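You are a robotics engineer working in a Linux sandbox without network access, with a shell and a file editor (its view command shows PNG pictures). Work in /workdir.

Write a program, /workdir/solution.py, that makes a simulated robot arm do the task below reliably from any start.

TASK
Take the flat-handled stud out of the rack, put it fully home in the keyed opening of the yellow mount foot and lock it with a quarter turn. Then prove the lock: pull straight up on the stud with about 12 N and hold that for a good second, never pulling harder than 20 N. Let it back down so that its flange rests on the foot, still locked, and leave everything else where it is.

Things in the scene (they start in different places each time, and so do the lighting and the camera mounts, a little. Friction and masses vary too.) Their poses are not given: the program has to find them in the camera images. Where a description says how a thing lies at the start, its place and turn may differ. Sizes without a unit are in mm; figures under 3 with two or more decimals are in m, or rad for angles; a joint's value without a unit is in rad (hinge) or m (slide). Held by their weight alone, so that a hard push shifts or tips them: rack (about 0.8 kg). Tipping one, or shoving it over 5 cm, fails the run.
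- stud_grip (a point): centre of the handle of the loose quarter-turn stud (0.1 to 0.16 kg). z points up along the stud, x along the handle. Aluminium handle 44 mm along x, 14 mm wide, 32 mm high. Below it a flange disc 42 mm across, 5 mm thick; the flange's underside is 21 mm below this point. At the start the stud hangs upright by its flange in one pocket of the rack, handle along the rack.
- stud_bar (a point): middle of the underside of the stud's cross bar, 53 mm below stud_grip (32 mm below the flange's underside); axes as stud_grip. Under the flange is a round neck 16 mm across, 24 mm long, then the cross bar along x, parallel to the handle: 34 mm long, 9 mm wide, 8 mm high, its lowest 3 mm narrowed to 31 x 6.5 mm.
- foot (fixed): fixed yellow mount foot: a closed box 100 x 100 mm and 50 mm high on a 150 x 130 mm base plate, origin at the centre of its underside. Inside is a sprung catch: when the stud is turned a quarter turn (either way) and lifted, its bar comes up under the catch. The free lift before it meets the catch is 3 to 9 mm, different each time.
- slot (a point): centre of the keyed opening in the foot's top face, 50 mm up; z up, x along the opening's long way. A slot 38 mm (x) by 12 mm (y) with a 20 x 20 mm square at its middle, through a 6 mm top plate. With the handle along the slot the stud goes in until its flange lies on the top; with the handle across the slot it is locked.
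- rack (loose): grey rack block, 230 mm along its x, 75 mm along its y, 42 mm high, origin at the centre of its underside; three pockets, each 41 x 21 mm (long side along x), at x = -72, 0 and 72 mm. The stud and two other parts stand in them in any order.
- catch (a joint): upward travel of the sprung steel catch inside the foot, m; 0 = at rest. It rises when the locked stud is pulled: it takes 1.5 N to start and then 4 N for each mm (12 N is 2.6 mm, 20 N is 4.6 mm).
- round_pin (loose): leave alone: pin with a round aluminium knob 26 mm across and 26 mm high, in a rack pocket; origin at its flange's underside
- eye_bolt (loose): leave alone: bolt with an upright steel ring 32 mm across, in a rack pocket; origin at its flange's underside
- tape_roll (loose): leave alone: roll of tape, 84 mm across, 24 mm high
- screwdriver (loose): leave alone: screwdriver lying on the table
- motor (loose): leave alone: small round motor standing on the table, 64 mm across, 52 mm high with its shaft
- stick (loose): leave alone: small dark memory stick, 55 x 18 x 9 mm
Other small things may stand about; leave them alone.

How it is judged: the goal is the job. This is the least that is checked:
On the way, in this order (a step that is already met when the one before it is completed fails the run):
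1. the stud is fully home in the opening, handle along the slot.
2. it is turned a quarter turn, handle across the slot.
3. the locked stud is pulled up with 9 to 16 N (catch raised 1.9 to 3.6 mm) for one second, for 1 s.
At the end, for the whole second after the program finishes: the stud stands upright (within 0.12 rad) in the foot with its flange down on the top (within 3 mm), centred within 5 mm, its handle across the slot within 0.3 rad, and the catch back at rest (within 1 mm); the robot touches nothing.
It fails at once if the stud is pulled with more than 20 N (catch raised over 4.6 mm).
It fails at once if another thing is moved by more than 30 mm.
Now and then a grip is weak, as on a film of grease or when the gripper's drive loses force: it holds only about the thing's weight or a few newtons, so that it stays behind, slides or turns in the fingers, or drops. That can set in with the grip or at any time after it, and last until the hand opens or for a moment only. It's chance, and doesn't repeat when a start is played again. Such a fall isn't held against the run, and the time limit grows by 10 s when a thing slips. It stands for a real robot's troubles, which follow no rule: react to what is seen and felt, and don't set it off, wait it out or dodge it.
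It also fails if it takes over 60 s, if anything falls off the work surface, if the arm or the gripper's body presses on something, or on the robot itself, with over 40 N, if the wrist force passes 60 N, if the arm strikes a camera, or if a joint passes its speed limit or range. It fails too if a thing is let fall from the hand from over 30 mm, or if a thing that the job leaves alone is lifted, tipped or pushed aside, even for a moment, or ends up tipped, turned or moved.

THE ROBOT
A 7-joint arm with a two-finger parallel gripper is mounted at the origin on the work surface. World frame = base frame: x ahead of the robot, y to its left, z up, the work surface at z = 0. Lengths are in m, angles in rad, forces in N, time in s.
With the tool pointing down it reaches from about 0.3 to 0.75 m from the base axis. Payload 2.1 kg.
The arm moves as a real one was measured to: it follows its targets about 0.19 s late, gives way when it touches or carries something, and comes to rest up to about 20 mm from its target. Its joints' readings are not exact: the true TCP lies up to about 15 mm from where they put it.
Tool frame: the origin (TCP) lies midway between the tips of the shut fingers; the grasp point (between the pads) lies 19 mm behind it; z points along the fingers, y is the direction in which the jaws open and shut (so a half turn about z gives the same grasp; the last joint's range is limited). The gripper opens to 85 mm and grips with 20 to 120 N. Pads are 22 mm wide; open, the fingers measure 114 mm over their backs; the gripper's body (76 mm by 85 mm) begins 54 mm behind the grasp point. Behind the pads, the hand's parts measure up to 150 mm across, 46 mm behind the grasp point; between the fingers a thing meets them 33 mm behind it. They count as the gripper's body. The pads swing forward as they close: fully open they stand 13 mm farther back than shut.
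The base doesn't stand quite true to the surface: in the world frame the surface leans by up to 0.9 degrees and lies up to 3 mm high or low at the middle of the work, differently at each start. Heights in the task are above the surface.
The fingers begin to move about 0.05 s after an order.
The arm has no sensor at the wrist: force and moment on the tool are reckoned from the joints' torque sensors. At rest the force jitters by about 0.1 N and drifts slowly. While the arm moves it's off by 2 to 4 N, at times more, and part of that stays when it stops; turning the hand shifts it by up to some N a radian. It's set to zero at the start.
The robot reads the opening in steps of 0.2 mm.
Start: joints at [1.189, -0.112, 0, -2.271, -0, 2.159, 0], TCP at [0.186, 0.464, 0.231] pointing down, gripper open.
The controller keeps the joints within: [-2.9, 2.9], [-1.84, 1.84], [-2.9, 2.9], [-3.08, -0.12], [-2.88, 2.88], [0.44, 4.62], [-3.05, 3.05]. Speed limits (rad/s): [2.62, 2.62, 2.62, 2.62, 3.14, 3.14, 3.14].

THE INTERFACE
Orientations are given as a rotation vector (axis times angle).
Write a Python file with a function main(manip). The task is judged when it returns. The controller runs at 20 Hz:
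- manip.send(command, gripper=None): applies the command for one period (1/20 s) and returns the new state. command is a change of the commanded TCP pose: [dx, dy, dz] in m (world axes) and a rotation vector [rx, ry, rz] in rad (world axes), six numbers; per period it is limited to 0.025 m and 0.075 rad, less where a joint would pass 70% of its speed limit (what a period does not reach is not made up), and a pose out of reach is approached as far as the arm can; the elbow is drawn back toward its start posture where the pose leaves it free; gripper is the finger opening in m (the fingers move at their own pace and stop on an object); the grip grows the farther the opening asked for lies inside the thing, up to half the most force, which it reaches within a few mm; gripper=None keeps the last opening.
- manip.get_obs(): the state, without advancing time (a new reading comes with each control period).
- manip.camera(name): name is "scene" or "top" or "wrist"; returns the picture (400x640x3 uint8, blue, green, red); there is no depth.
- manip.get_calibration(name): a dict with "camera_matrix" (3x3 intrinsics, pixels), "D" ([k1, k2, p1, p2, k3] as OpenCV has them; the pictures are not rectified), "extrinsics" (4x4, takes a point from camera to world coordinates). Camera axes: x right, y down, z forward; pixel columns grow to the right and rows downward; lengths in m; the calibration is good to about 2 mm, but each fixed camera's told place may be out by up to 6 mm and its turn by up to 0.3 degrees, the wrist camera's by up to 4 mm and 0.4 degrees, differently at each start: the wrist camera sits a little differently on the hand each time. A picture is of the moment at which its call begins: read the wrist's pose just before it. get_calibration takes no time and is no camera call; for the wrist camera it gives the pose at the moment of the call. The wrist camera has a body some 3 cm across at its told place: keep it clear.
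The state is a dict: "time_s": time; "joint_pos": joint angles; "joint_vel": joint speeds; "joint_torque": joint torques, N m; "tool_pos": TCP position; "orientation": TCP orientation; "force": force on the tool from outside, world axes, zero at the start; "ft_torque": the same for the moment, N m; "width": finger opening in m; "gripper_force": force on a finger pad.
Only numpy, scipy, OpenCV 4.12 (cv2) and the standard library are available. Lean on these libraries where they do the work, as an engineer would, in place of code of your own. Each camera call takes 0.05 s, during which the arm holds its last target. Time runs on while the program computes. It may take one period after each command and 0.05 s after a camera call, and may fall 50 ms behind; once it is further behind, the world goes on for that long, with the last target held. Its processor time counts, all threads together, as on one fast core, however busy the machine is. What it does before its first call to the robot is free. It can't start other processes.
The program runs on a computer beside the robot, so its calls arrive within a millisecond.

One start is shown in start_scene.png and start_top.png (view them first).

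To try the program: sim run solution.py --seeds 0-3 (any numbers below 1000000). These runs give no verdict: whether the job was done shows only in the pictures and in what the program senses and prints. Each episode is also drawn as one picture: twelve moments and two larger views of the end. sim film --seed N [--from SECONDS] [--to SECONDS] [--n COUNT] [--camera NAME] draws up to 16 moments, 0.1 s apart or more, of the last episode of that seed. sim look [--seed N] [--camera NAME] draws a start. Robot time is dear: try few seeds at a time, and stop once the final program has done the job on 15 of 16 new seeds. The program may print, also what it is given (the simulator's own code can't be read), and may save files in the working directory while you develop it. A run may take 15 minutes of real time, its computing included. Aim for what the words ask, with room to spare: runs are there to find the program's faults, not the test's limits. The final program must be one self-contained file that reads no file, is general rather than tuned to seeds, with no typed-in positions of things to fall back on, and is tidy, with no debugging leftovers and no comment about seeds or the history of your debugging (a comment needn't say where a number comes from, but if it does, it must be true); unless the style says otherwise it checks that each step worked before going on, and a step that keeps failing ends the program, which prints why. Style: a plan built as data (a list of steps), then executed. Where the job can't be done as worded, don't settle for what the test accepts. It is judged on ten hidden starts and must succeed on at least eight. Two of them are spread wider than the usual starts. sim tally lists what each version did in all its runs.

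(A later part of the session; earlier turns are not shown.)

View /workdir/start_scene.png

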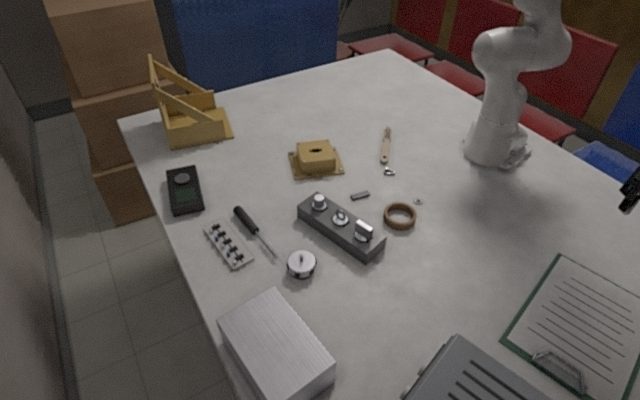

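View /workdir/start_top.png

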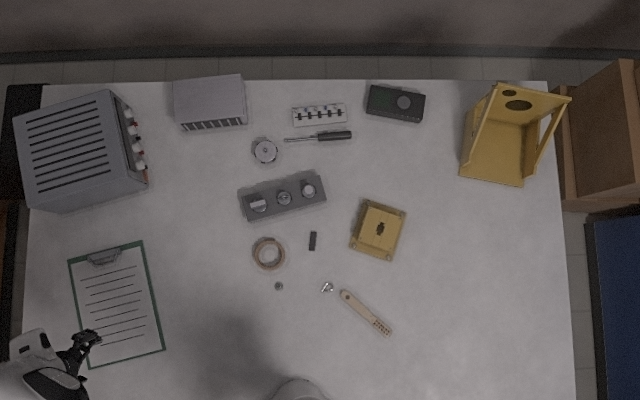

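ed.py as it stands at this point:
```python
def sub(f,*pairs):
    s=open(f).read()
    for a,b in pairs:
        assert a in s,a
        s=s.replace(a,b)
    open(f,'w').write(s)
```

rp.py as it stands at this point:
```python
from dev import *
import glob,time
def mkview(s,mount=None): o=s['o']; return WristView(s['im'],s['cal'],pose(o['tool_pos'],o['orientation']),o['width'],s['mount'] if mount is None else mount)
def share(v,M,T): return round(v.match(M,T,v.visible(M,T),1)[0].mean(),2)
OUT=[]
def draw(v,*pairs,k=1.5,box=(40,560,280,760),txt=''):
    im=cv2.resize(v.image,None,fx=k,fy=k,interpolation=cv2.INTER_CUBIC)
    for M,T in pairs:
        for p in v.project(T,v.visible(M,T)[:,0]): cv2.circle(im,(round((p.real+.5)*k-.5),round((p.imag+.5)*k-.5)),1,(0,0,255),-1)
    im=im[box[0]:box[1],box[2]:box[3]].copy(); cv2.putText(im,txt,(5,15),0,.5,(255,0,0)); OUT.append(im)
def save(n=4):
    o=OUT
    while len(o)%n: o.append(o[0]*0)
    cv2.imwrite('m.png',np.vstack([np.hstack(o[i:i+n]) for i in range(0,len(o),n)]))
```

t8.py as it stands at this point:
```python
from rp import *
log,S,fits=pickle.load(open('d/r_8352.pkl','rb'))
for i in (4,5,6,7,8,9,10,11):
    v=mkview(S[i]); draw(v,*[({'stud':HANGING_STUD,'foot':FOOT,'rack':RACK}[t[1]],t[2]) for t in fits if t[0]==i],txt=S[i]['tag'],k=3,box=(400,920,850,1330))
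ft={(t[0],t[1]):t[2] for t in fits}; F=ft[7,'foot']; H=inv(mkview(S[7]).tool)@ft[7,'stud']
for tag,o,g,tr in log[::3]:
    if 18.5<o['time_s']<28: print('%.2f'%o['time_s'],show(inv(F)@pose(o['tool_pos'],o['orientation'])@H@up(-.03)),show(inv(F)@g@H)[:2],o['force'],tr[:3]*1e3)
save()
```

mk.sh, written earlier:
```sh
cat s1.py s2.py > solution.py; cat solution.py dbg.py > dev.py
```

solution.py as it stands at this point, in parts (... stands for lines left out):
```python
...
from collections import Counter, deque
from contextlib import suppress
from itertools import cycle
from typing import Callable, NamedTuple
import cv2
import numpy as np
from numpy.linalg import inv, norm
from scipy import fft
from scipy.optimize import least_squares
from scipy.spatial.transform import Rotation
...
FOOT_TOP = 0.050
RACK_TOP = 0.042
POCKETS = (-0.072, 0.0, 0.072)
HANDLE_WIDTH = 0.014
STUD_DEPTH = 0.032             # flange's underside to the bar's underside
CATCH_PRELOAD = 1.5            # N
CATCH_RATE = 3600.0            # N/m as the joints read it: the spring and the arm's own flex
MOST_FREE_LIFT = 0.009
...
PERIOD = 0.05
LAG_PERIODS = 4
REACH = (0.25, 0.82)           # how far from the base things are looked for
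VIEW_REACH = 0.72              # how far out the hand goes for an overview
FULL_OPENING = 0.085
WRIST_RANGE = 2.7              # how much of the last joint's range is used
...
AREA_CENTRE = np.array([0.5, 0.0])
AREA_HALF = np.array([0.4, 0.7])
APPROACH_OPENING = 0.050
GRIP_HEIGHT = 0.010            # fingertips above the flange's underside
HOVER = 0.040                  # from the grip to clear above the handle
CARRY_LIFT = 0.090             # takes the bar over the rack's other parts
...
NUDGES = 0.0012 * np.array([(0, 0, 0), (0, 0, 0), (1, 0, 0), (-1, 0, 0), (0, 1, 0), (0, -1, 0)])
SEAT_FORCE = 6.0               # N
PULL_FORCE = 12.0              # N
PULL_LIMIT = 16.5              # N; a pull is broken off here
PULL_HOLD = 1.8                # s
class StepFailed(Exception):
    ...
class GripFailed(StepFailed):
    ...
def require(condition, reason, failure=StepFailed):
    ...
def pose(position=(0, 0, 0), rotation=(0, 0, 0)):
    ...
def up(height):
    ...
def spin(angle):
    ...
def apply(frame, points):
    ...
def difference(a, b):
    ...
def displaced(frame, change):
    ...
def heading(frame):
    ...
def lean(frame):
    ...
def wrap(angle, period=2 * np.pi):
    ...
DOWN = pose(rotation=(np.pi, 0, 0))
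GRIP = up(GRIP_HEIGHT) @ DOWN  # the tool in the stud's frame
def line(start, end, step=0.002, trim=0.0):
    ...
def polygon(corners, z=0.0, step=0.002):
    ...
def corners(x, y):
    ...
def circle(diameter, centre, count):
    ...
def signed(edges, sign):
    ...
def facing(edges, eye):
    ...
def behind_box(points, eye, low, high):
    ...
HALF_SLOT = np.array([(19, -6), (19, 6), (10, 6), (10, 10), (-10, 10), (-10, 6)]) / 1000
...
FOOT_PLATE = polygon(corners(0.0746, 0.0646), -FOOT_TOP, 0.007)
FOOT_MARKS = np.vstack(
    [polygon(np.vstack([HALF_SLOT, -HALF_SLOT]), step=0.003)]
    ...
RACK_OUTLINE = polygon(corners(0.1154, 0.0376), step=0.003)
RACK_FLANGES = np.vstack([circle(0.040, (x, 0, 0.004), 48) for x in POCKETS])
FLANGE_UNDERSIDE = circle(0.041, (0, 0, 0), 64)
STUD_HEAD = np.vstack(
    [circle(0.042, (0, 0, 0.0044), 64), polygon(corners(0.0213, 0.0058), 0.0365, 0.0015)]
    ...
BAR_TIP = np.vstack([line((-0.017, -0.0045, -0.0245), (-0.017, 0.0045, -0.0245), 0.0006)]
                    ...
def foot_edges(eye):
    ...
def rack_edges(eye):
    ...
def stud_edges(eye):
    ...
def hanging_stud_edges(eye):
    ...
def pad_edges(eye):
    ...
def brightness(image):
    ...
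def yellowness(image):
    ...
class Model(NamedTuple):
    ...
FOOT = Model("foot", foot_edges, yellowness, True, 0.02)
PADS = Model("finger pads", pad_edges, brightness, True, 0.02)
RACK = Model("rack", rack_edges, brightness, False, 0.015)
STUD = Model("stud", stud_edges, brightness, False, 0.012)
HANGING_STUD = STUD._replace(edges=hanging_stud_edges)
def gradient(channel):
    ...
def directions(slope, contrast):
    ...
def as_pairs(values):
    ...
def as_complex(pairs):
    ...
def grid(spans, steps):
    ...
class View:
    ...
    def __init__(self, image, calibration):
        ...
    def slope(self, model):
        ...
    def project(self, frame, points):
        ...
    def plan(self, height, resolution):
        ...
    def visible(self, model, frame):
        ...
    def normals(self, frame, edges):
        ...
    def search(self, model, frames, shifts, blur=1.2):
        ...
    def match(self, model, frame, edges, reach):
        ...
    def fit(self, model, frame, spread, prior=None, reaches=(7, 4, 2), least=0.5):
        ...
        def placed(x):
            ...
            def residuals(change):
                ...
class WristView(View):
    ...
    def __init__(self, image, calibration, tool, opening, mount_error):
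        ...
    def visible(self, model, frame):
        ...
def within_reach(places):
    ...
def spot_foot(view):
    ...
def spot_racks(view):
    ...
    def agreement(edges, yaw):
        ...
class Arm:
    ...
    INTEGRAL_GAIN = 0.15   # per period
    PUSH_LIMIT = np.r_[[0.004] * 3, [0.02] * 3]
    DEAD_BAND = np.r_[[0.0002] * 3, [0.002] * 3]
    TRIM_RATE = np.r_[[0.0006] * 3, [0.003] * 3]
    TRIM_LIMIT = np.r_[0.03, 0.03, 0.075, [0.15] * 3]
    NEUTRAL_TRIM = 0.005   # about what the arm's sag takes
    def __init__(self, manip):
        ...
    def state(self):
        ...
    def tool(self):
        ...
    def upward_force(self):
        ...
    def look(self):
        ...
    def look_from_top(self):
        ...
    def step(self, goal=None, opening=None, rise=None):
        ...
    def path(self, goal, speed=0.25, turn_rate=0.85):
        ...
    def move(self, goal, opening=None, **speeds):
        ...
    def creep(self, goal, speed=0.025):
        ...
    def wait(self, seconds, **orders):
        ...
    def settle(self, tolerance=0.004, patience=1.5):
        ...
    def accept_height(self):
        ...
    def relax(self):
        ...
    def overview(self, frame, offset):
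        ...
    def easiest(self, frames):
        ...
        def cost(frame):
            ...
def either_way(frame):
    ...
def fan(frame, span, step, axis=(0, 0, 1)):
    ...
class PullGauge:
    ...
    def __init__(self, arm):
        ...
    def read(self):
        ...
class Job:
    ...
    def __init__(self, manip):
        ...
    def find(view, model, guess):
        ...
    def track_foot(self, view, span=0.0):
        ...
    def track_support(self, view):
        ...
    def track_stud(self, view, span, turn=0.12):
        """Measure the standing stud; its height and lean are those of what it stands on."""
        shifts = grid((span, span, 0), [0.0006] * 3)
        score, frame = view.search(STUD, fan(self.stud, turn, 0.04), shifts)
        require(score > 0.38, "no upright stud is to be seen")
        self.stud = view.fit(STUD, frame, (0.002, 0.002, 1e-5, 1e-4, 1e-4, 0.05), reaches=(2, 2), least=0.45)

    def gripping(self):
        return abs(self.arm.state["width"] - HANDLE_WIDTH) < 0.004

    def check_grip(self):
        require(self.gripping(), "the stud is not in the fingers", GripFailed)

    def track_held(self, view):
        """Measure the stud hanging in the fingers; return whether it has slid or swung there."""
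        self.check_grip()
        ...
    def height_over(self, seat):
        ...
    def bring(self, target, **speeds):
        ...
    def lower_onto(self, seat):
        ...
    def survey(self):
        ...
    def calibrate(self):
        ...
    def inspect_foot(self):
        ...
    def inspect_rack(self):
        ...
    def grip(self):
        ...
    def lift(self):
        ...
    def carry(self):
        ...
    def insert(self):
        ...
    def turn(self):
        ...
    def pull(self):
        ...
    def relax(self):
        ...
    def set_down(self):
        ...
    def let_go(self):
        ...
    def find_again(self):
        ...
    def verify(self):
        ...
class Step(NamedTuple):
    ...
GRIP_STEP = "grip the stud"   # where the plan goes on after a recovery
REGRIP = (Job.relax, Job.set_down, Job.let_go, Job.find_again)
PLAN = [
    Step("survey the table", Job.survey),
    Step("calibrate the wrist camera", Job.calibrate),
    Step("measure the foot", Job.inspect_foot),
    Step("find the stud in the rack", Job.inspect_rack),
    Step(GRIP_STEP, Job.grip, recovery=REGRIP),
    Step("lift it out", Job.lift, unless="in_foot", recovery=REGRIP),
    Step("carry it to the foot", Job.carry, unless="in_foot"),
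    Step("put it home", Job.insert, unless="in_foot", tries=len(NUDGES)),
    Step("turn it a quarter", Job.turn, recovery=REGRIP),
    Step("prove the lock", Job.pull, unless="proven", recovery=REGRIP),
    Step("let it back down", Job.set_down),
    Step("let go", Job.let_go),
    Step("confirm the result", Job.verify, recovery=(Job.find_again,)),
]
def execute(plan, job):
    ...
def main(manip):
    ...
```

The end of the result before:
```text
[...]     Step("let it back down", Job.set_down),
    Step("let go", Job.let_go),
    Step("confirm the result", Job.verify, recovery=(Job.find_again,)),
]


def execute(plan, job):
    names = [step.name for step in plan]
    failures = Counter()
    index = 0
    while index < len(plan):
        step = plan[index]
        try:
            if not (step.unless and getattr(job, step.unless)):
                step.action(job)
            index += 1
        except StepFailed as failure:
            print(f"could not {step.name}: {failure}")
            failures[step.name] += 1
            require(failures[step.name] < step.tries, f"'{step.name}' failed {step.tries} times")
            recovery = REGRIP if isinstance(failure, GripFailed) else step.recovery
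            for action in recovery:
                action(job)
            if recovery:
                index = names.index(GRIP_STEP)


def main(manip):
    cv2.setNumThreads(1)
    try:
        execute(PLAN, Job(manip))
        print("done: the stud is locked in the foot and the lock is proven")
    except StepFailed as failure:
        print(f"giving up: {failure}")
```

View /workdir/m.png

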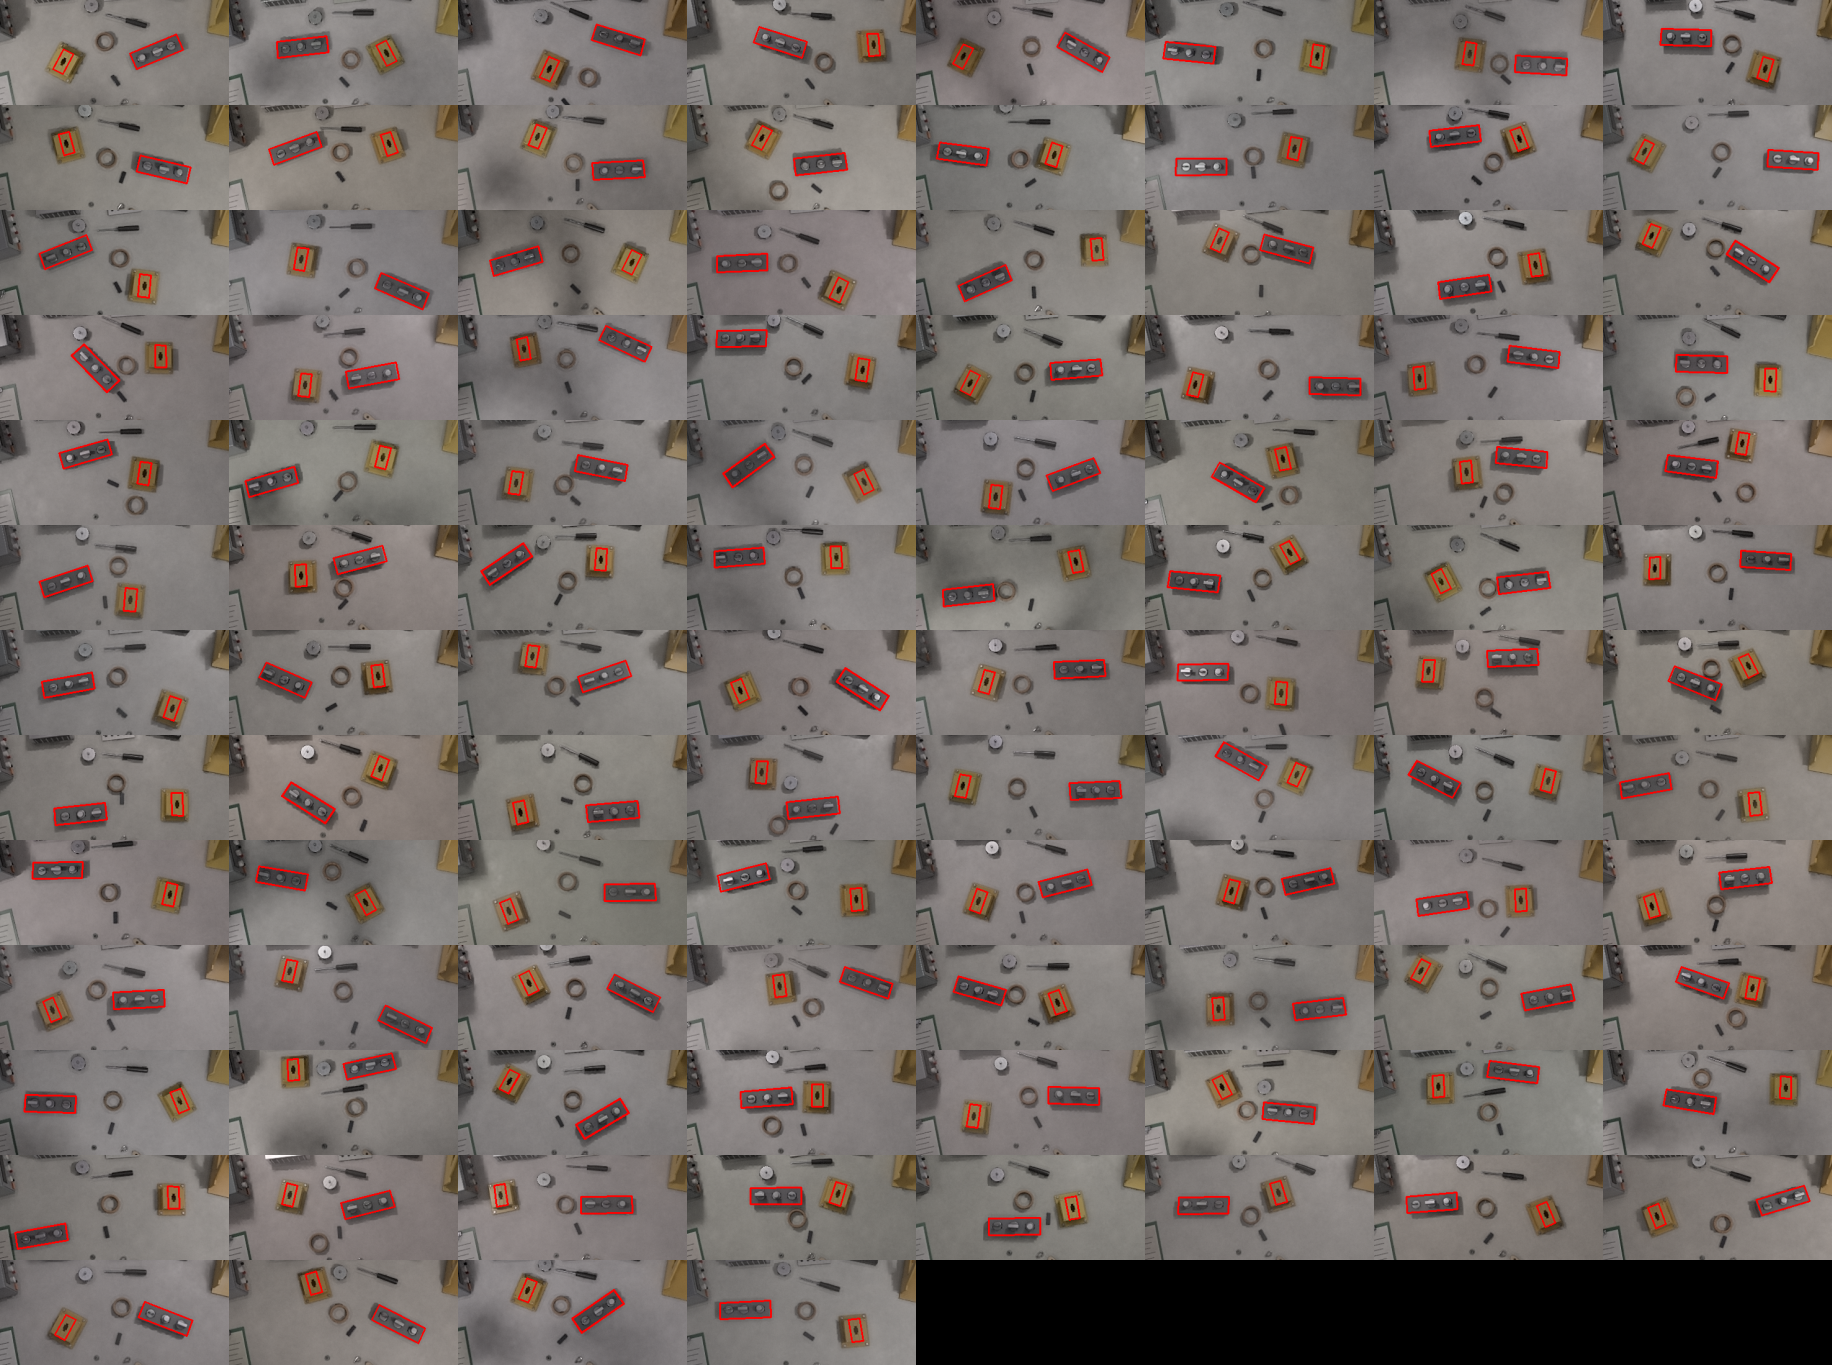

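```bash
cd /workdir; python3 - <<'E'
from ed import sub
sub('s3.py',("1e-4, 0.05), reaches=(2, 2), least=0.45)","1e-4, 0.05),\n                             reaches=(2, 2), least=0.45)"),
("""    def gripping(self):
        return abs(self.arm.state["width"] - HANDLE_WIDTH) < 0.004

""",""),("""        require(self.gripping(), "the stud is not in the fingers", GripFailed)""","""        require(abs(self.arm.state["width"] - HANDLE_WIDTH) < 0.004,
                "the stud is not in the fingers", GripFailed)"""))
E
sh mk.sh; grep -n -e gripping -e DEBUG -e 'show(' solution.py; sim run solution.py --seeds 541,548,502,521,526,533 | grep -v printed
```

```text
seed 541: ran (32.27 s, 0.47 s of it while the program computed)
  peaks (forces smoothed over 0.04 s; joint_speed as a share of its limit): {'wrist_N': 12.69, 'joint_speed': 0.4}
    held the pull: 11.4 N by force, 12.9 N by catch travel
    the stud rests 0.9 mm from the slot's centre, 0.01 rad from straight across
    done: the stud is locked in the foot and the lock is proven
seed 548: ran (45.44 s, 0.54 s of it while the program computed)
  peaks (forces smoothed over 0.04 s; joint_speed as a share of its limit): {'wrist_N': 24.81, 'joint_speed': 0.33}
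    could not put it home: the flange stopped 5 mm above the foot
    could not put it home: the flange stopped 5 mm above the foot
    could not put it home: the flange stopped 5 mm above the foot
    could not put it home: the flange stopped 5 mm above the foot
    could not put it home: the flange stopped 5 mm above the foot
    could not put it home: the flange stopped 5 mm above the foot
    giving up: 'put it home' failed 6 times
seed 502: ran (33.41 s, 0.46 s of it while the program computed)
  peaks (forces smoothed over 0.04 s; joint_speed as a share of its limit): {'wrist_N': 13.42, 'joint_speed': 0.46}
    held the pull: 12.7 N by force, 12.0 N by catch travel
    the stud rests 2.0 mm from the slot's centre, 0.01 rad from straight across
    done: the stud is locked in the foot and the lock is proven
seed 521: ran (33.08 s, 0.43 s of it while the program computed)
  peaks (forces smoothed over 0.04 s; joint_speed as a share of its limit): {'wrist_N': 14.74, 'joint_speed': 0.4}
    held the pull: 12.8 N by force, 12.6 N by catch travel
    the stud rests 0.6 mm from the slot's centre, 0.02 rad from straight across
    done: the stud is locked in the foot and the lock is proven
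seed 526: ran (32.98 s, 0.48 s of it while the program computed)
  peaks (forces smoothed over 0.04 s; joint_speed as a share of its limit): {'wrist_N': 14.11, 'joint_speed': 0.42}
    held the pull: 12.2 N by force, 12.3 N by catch travel
    the stud rests 2.3 mm from the slot's centre, 0.02 rad from straight across
    done: the stud is locked in the foot and the lock is proven
seed 533: ran (34.24 s, 0.44 s of it while the program computed)
  peaks (forces smoothed over 0.04 s; joint_speed as a share of its limit): {'wrist_N': 13.77, 'joint_speed': 0.39}
    held the pull: 11.6 N by force, 12.9 N by catch travel
    the stud rests 0.3 mm from the slot's centre, 0.01 rad from straight across
    done: the stud is locked in the foot and the lock is proven
seed 502 drawn, picture: /workdir/pics/film_47_502.png
seed 521 drawn, picture: /workdir/pics/film_47_521.png
seed 526 drawn, picture: /workdir/pics/film_47_526.png
seed 533 drawn, picture: /workdir/pics/film_47_533.png
seed 541 drawn, picture: /workdir/pics/film_47_541.png
seed 548 drawn, picture: /workdir/pics/film_47_548.png
6 run
```

```bash
cd /workdir; rm d/r_*; sim run dev.py --seeds 548 | head -40; cat > t8.py <<'E'
from rp import *
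log,S,fits=pickle.load(open(glob.glob('d/r_*')[0],'rb'))
for i in (2,3,4,5,6,7,8,9):
    v=mkview(S[i]); draw(v,*[({'stud':STUD,'foot':FOOT,'rack':RACK}[t[1]],t[2]) for t in fits if t[0]==i],txt=S[i]['tag'],box=(0,560,260,740))
    print(i,[(t[1],show(t[2])) for t in fits if t[0]==i])
for tag,o,g,tr in log[::6]:
    if 5<o['time_s']<23: print(tag,'%.2f'%o['time_s'],o['tool_pos']*1e3,difference(g,pose(o['tool_pos'],o['orientation']))[:3]*1e3,o['force'],tr*1e3)
save()
E
python3 t8.py
```

View /workdir/m.png

```text
seed 548: ran (36.72 s, 0.52 s of it while the program computed)
  peaks (forces smoothed over 0.04 s; joint_speed as a share of its limit): {'wrist_N': 13.77, 'joint_speed': 0.4}
  printed:
    0.3 survey  w85.3
    5.4 calibrate [-5.0  0.8 -2.8] w84.9
    5.5 inspect_foot [ 609.1 -317.6   56.6   -1.0   -0.4    0.2] w84.9
       [0.25, 0.68, 0.37]
    8.8 inspect_rack [426.4 279.4  44.1  -0.3   0.3 102.3] w84.9
       stud score 0.63
       stud score 0.62
    13.9 grip held [ 1.1 -0.0  1.4 -0.1] w13.0
       same 0.61 other 0.61 [-1.2] [-1.3  1.0  2.3]
    14.9 lift held [-0.5 -0.1  1.3  0.1] w13.0
    17.5 carry held [-0.5 -0.1  1.3  0.1] rel [-1.2 -0.7 77.0 -0.5  0.3  0.0] w13.0
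       same 0.55 other 0.56 [1.2] [0.5 1.0 0.0]
       seat [ 1.4 -0.9 -0.2 -0.1 -0.3 -0.1]
    22.7 insert held [ 0.8  0.0  1.6 -0.1] rel [ 1.6 -1.8  0.2 -0.1 -0.2 -0.2] w13.0
    25.0 turn held [ 0.8  0.0  1.6 -0.1] rel [  0.0   0.1   0.5   0.2  -0.2 -91.6] w13.0
    held the pull: 12.8 N by force, 11.5 N by catch travel
       free lift 4.3
    31.4 pull held [ 0.8  0.0  1.6 -0.1] rel [ -0.6   0.3   7.6  -0.2   0.2 -89.9] w13.0
       seat [ 0.2  0.9  0.3  0.3 -0.1  0.1]
    34.0 set_down held [ 0.8  0.0  1.6 -0.1] rel [  0.9  -0.2   0.2   0.3  -0.1 -89.9] w13.0
    35.3 let_go  w50.0
       stud score 0.71
    the stud rests 1.1 mm from the slot's centre, 0.01 rad from straight across
    35.4 verify  w50.0
    done: the stud is locked in the foot and the lock is proven
    d/r_7629.pkl
seed 548 drawn, picture: /workdir/pics/film_48_548.png
1 run
2 [('foot', array([ 609.1, -317.6,   56.6,   -1.0,   -0.4,    0.2]))]
3 [('rack', array([426.1, 280.8,  44.1,  -0.3,   0.3, 102.3]))]
4 [('rack', array([424.5, 280.2,  43.5,  -0.3,   0.3, 102.3])), ('stud', array([423.8, 281.1,  43.5,  -0.3,   0.3, 102.1]))]
5 [('rack', array([423.8, 280.3,  43.2,  -0.3,   0.3, 102.3])), ('stud', array([422.9, 281.8,  43.2,  -0.3,   0.3, 102.1]))]
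6 [('stud', array([424.3, 281.0, 125.0,  -0.9,   0.4, 101.5]))]
7 [('foot', array([ 609.5, -317.1,   56.7,   -1.0,   -0.4,    0.3])), ('stud', array([ 611.7, -316.7,  107.1,   -0.8,   -0.5,    0.1]))]
8 [('foot', array([ 609.3, -316.1,   56.3,   -1.0,   -0.4,    0.3]))]
9 [('foot', array([ 609.2, -316.5,   56.4,   -1.0,   -0.4,    0.3]))]
calibrate 5.18 [ 626.6 -300.8  162.0] [-6.0  1.0 -2.0] [-2.5 -1.4  1.6] [ -3.3   2.7   7.8   7.4  16.0 -14.3]
inspect_rack 5.65 [ 620.6 -300.5  160.5] [-0.8  3.1 -0.3] [-1.8 -1.3  0.3] [ -5.6   3.0   7.0   4.8  14.2 -14.3]
inspect_rack 5.95 [ 618.2 -289.7  160.3] [-11.5  27.2   3.1] [-0.3 -4.0 -0.1] [ -6.3   4.3   6.8   0.0   7.8 -12.2]
inspect_rack 6.25 [ 603.0 -237.8  164.2] [-23.3  46.9   5.9] [-1.9 -4.1  0.5] [-9.8  7.9  8.5 -5.2 -3.2  5.6]
inspect_rack 6.55 [ 570.4 -144.0  176.9] [-27.3  50.7   2.3] [-1.6 -1.7  1.0] [-13.4  10.7   8.7 -12.6  -9.9  23.6]
inspect_rack 6.85 [524.1 -34.6 187.3] [-21.7  49.7   2.1] [ 0.3 -1.7  0.9] [-16.8   8.3   6.1 -18.6 -18.0  41.6]
inspect_rack 7.15 [477.7  69.0 196.1] [-14.0  48.9   2.9] [ 1.5 -1.5 -0.2] [-14.9   5.5   4.2 -17.1 -25.8  52.5]
inspect_rack 7.45 [444.8 163.6 203.4] [-11.8  36.1   3.2] [-0.7 -0.5 -0.3] [-12.0   5.2   3.2  -4.9 -24.6  53.1]
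inspect_rack 7.75 [416.0 229.1 205.5] [-1.1 18.7  5.6] [-2.0 -1.9 -1.1] [ -9.4   4.3   4.3  -1.2 -15.8  49.1]
inspect_rack 8.05 [406.2 258.9 214.4] [ 5.2 -1.7 -2.4] [0.4 0.2 2.5] [-5.8  3.6  5.8 -0.3 -0.5 38.7]
inspect_rack 8.35 [409.3 258.4 214.3] [ 2.0 -1.1 -2.3] [-0.8  0.9  2.7] [-2.5  1.0  2.9 -0.3 10.0 24.4]
grip 8.82 [409.5 257.2 211.1] [ 2.0  0.3 -0.5] [0.8 0.9 1.4] [-1.4  1.4  2.5 -0.3 10.5 18.7]
grip 9.12 [409.1 259.1 202.2] [  9.6   9.3 -49.2] [-0.1  1.7  3.4] [ 0.8  1.8  1.8 -0.3  7.0 11.3]
grip 9.42 [423.3 274.8 134.9] [  2.6   4.6 -39.3] [-0.6  0.4  1.6] [ 2.6  3.0 -1.8 -5.3 -0.3 -2.8]
grip 9.72 [422.8 280.5  82.2] [ 3.3 -0.8 12.0] [-0.3  0.7  0.1] [  4.7   3.1  -2.7  -5.9 -14.2  -8.3]
grip 10.02 [428.4 282.0  85.3] [-2.3 -2.3  8.9] [-0.6  0.0  0.4] [  5.1   1.9   0.9  -5.4 -24.4 -10.1]
grip 10.32 [430.7 282.0  89.7] [-4.6 -2.3  4.5] [-0.4  0.2  0.6] [  2.3  -0.0   4.5  -5.4 -25.2 -10.8]
grip 10.62 [428.8 280.3  92.7] [-2.7 -0.6  1.4] [-1.0  0.7  1.0] [ -1.0  -1.3   7.2  -5.4 -21.9 -11.5]
grip 10.97 [428.9 280.1  94.6] [-3.1 -0.3 -4.2] [-1.2  1.4  1.6] [ -3.3  -1.6   7.3  -5.4 -14.0 -13.3]
grip 11.27 [425.0 278.3  91.5] [ 0.4  1.8 -8.5] [-1.0  0.5  1.8] [ -4.6  -1.3   5.3  -4.5  -7.2 -14.6]
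grip 11.57 [421.7 277.4  86.2] [  3.3   3.0 -10.5] [-0.7 -0.1  3.4] [ -3.1   0.4   1.7  -0.4  -6.6 -14.9]
grip 11.87 [422.7 279.1  74.6] [ 1.8  1.6 -6.4] [0.1 0.4 3.1] [ -0.4   2.4  -1.8   5.3  -9.7 -15.0]
grip 12.17 [422.9 279.9  63.6] [ 1.2  1.0 -2.7] [0.6 2.1 0.9] [  0.9   3.3  -2.5   7.0 -11.6 -15.0]
grip 12.47 [423.2 280.6  56.6] [ 0.5  0.6 -3.1] [-0.3  1.9  0.9] [  1.8   3.7  -1.7   7.7 -13.1 -15.4]
grip 12.77 [423.0 280.6  52.0] [0.7 0.5 1.5] [-0.2  1.8  0.7] [  2.2   3.9  -1.4   7.9 -13.9 -17.0]
grip 13.07 [423.2 280.8  51.9] [0.5 0.4 1.6] [-0.5  1.8  0.9] [  2.5   4.2  -0.2   8.3 -14.7 -17.8]
grip 13.42 [423.1 280.9  51.8] [0.6 0.3 1.6] [-0.6  1.6  1.0] [  2.8   4.3   1.1   8.6 -15.2 -17.8]
grip 13.72 [424.2 281.5  53.0] [-0.5 -0.3  0.5] [-0.9  1.0 -1.1] [  3.1   4.4   2.2   8.8 -15.5 -17.8]
lift 14.02 [424.2 281.5  52.9] [-0.5 -0.4  5.3] [-0.6  1.6 -0.7] [  2.8   4.3   2.5   8.8 -15.5 -17.8]
lift 14.32 [426.0 283.2  57.6] [-2.8 -2.0 33.1] [-0.6  1.1 -1.9] [  2.3   3.9   4.9   8.8 -15.3 -17.8]
lift 14.62 [426.2 283.3  96.0] [-3.5 -2.0 32.9] [-0.3  1.1  0.2] [  0.2   2.0   8.5   6.8 -11.2 -16.0]
carry 14.97 [422.5 281.0 142.1] [ 0.2 -0.2 -0.3] [-0.0  1.7 -0.7] [ -1.9   1.1  11.3   5.4  -3.9 -10.5]
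carry 15.27 [424.0 275.7 145.8] [  7.1 -21.7  -3.7] [-0.9  2.7 -2.2] [-1.5  0.9  8.2  3.7  3.3 -4.2]
carry 15.57 [441.7 234.8 141.8] [  9.2 -44.3   0.9] [ 0.1  3.3 -1.6] [ -1.5  -2.6   5.7   3.3   4.5 -16.2]
carry 15.87 [463.3 151.1 139.6] [ 16.1 -52.1   3.9] [-2.0  2.1  0.2] [ -2.2  -6.2   8.3   5.3  -6.1 -33.9]
carry 16.17 [488.5  47.5 146.2] [ 24.4 -55.6  -1.7] [ 0.1  0.9 -0.2] [ -0.3  -8.4   9.0   5.0 -17.1 -47.1]
carry 16.47 [520.2 -63.1 155.3] [ 26.5 -53.5  -9.8] [-0.9 -0.6 -1.3] [  3.3  -8.5   5.7   2.3 -12.5 -57.5]
carry 16.77 [ 555.0 -166.5  152.2] [ 21.5 -45.1  -5.9] [-1.2  0.4 -0.1] [  6.9  -8.5   2.1   1.6   4.8 -60.9]
carry 17.07 [ 586.5 -251.8  146.6] [ 11.4 -28.6   0.4] [-2.2 -1.9 -1.0] [ 10.1  -8.1  -0.5   2.8  10.6 -60.3]
carry 17.37 [ 604.1 -307.3  142.4] [ 4.2 -6.4  4.9] [-2.6  0.7 -0.6] [ 11.0  -5.4   1.5   8.3  10.6 -53.2]
insert 17.67 [ 613.6 -321.3  142.5] [ -4.5   5.1 -11.2] [-2.6  1.0  0.9] [ 10.0  -1.8   5.1  12.9   8.7 -41.4]
insert 17.97 [ 612.8 -312.8  125.1] [-3.6 -3.7 -9.8] [-2.2 -0.1  1.7] [  6.4  -0.9   3.6   5.7   7.1 -28.0]
insert 18.27 [ 612.8 -317.6  111.8] [-3.6  1.1  3.5] [-1.4 -1.2  0.8] [  3.5  -2.5   2.7  -5.5  -3.2 -22.1]
insert 18.57 [ 611.7 -319.6  109.4] [-2.5  3.1  5.9] [-1.1 -1.5  0.9] [  0.9  -0.5   6.1  -7.6  -7.4 -19.1]
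insert 18.87 [ 611.0 -317.1  113.1] [-1.8  0.6  2.2] [-1.1 -1.5  1.2] [ -0.9   1.2   9.5  -8.7 -10.0 -17.7]
insert 19.22 [ 610.3 -316.9  116.5] [-1.4  0.4 -4.3] [-1.9 -1.3  0.8] [ -2.2   1.3   9.7  -9.2 -10.3 -17.3]
insert 19.52 [ 608.1 -316.1  112.0] [ 0.3 -0.2 -5.9] [-2.6 -1.1  2.0] [ -2.5   1.4   7.9 -10.3 -10.3 -17.0]
insert 19.82 [ 606.6 -315.1  107.5] [ 2.1 -1.9 -2.4] [-2.6 -1.6  1.1] [ -1.6   0.8   2.0 -11.7 -10.3 -16.9]
insert 20.12 [ 606.8 -315.9  102.6] [ 1.8 -1.0  2.5] [-2.7 -1.8 -0.3] [ -0.0  -0.4  -4.6 -12.8 -10.3 -16.9]
insert 20.42 [ 607.2 -316.3   95.0] [ 1.4 -0.7 10.1] [-2.2 -1.7 -0.7] [  1.3  -1.0 -11.2 -13.3 -10.3 -16.9]
insert 20.72 [ 607.7 -316.4   88.5] [ 0.9 -0.6 16.6] [-0.4 -0.0 -1.2] [  2.2  -1.5 -17.8 -13.4 -10.3 -16.9]
insert 21.02 [ 608.0 -316.6   81.9] [ 0.7 -0.3 23.2] [-1.8 -0.8 -1.3] [  2.7  -1.7 -24.4 -13.4 -10.3 -16.9]
insert 21.32 [ 608.2 -316.8   75.3] [ 0.4 -0.2 29.8] [-2.2  0.2 -0.8] [  3.1  -1.8 -31.0 -13.4 -10.3 -16.9]
insert 21.62 [ 608.5 -316.8   68.8] [ 0.2 -0.1 36.3] [-3.1  0.7 -0.4] [  3.1  -1.8 -37.6 -13.4 -10.3 -16.9]
insert 21.92 [ 609.2 -317.3   65.1] [-0.5  0.3 39.9] [-3.1  0.3  1.4] [  3.1  -1.8 -44.2 -13.4 -10.3 -16.8]
insert 22.22 [ 609.9 -317.7   65.0] [-1.3  0.8 40.1] [-4.1  0.6  4.7] [  2.6  -1.6 -50.8 -13.4  -9.8 -16.8]
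insert 22.52 [ 610.0 -317.8   64.9] [-1.4  0.8 40.2] [-4.6  0.9  7.2] [  1.5  -1.0 -48.4 -13.4  -7.6 -16.7]
turn 22.87 [ 610.0 -317.8   64.9] [-1.4  0.9 -0.0] [-4.0  0.8  6.1] [  0.5  -0.4  -3.7 -13.2  -5.7 -16.6]
```

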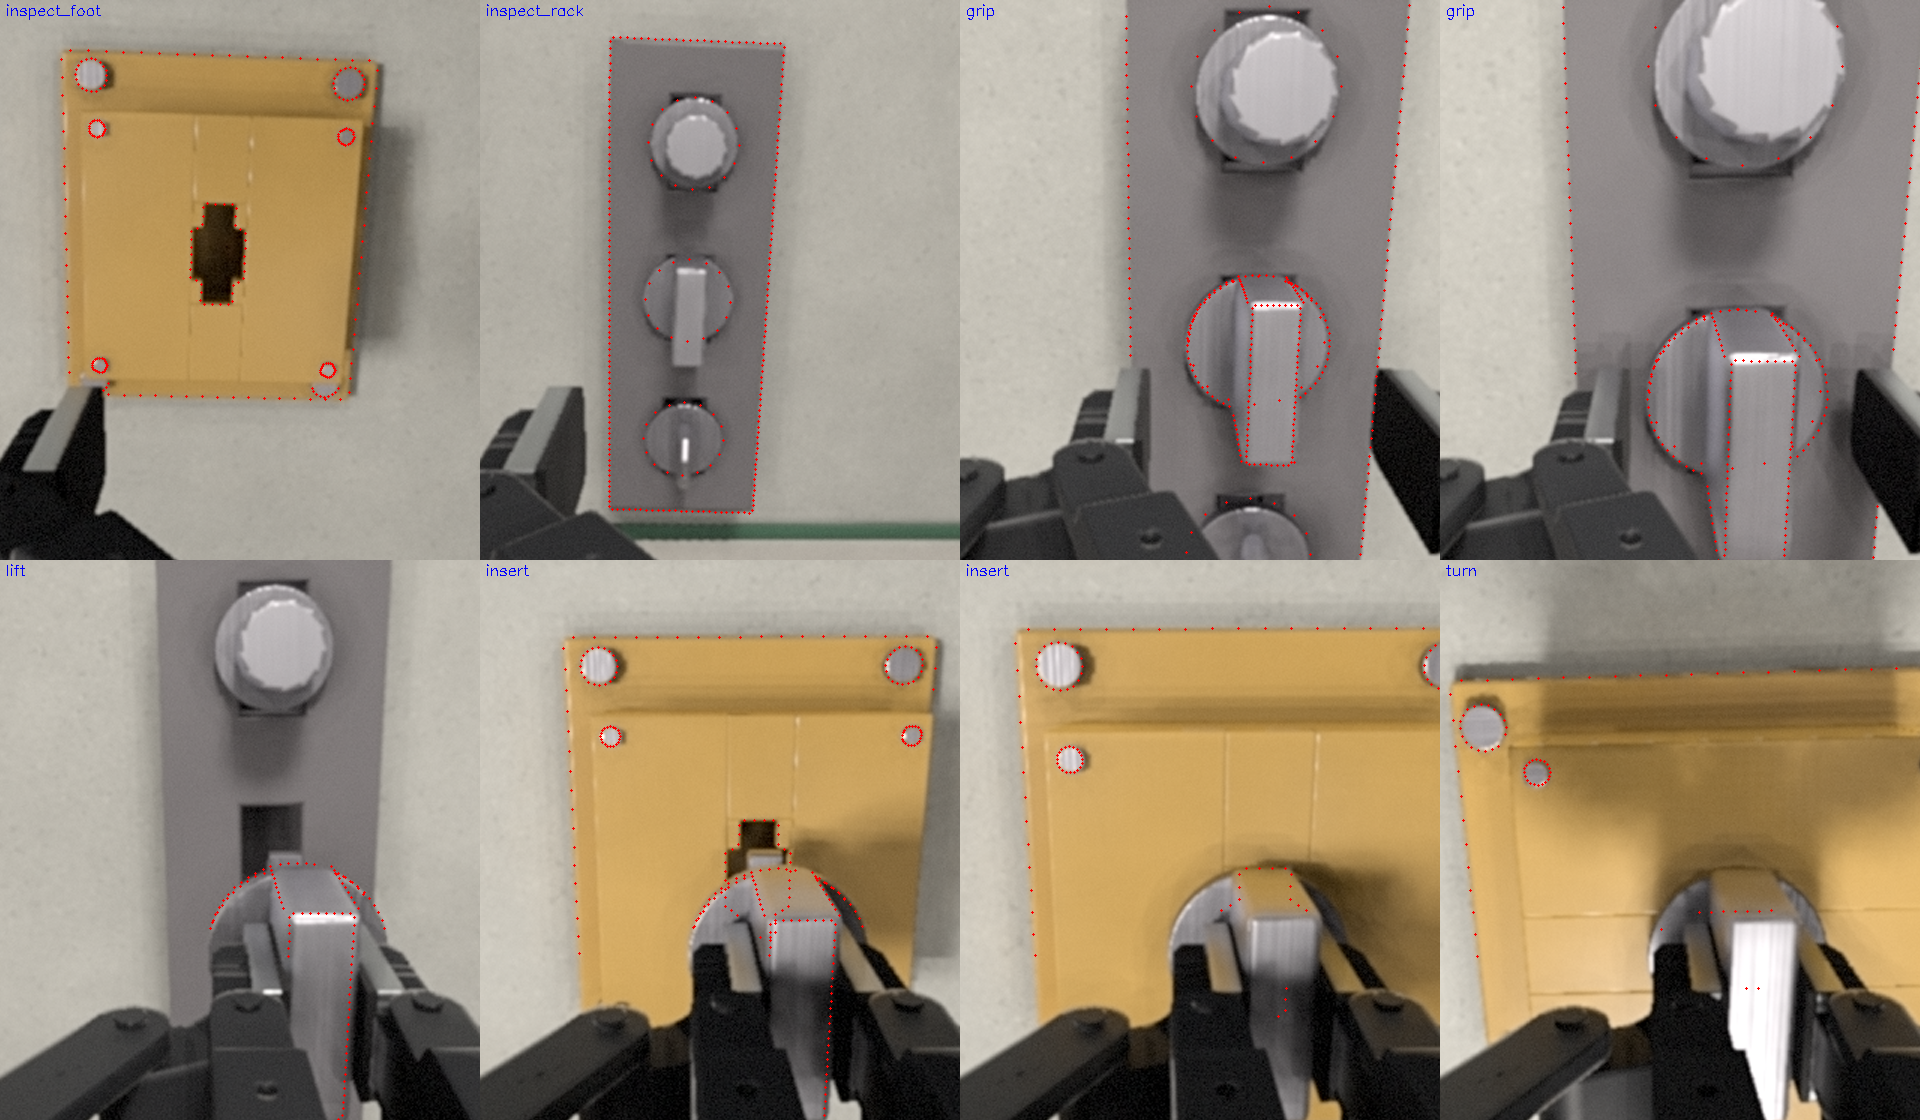

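View /workdir/pics/film_47_548.png

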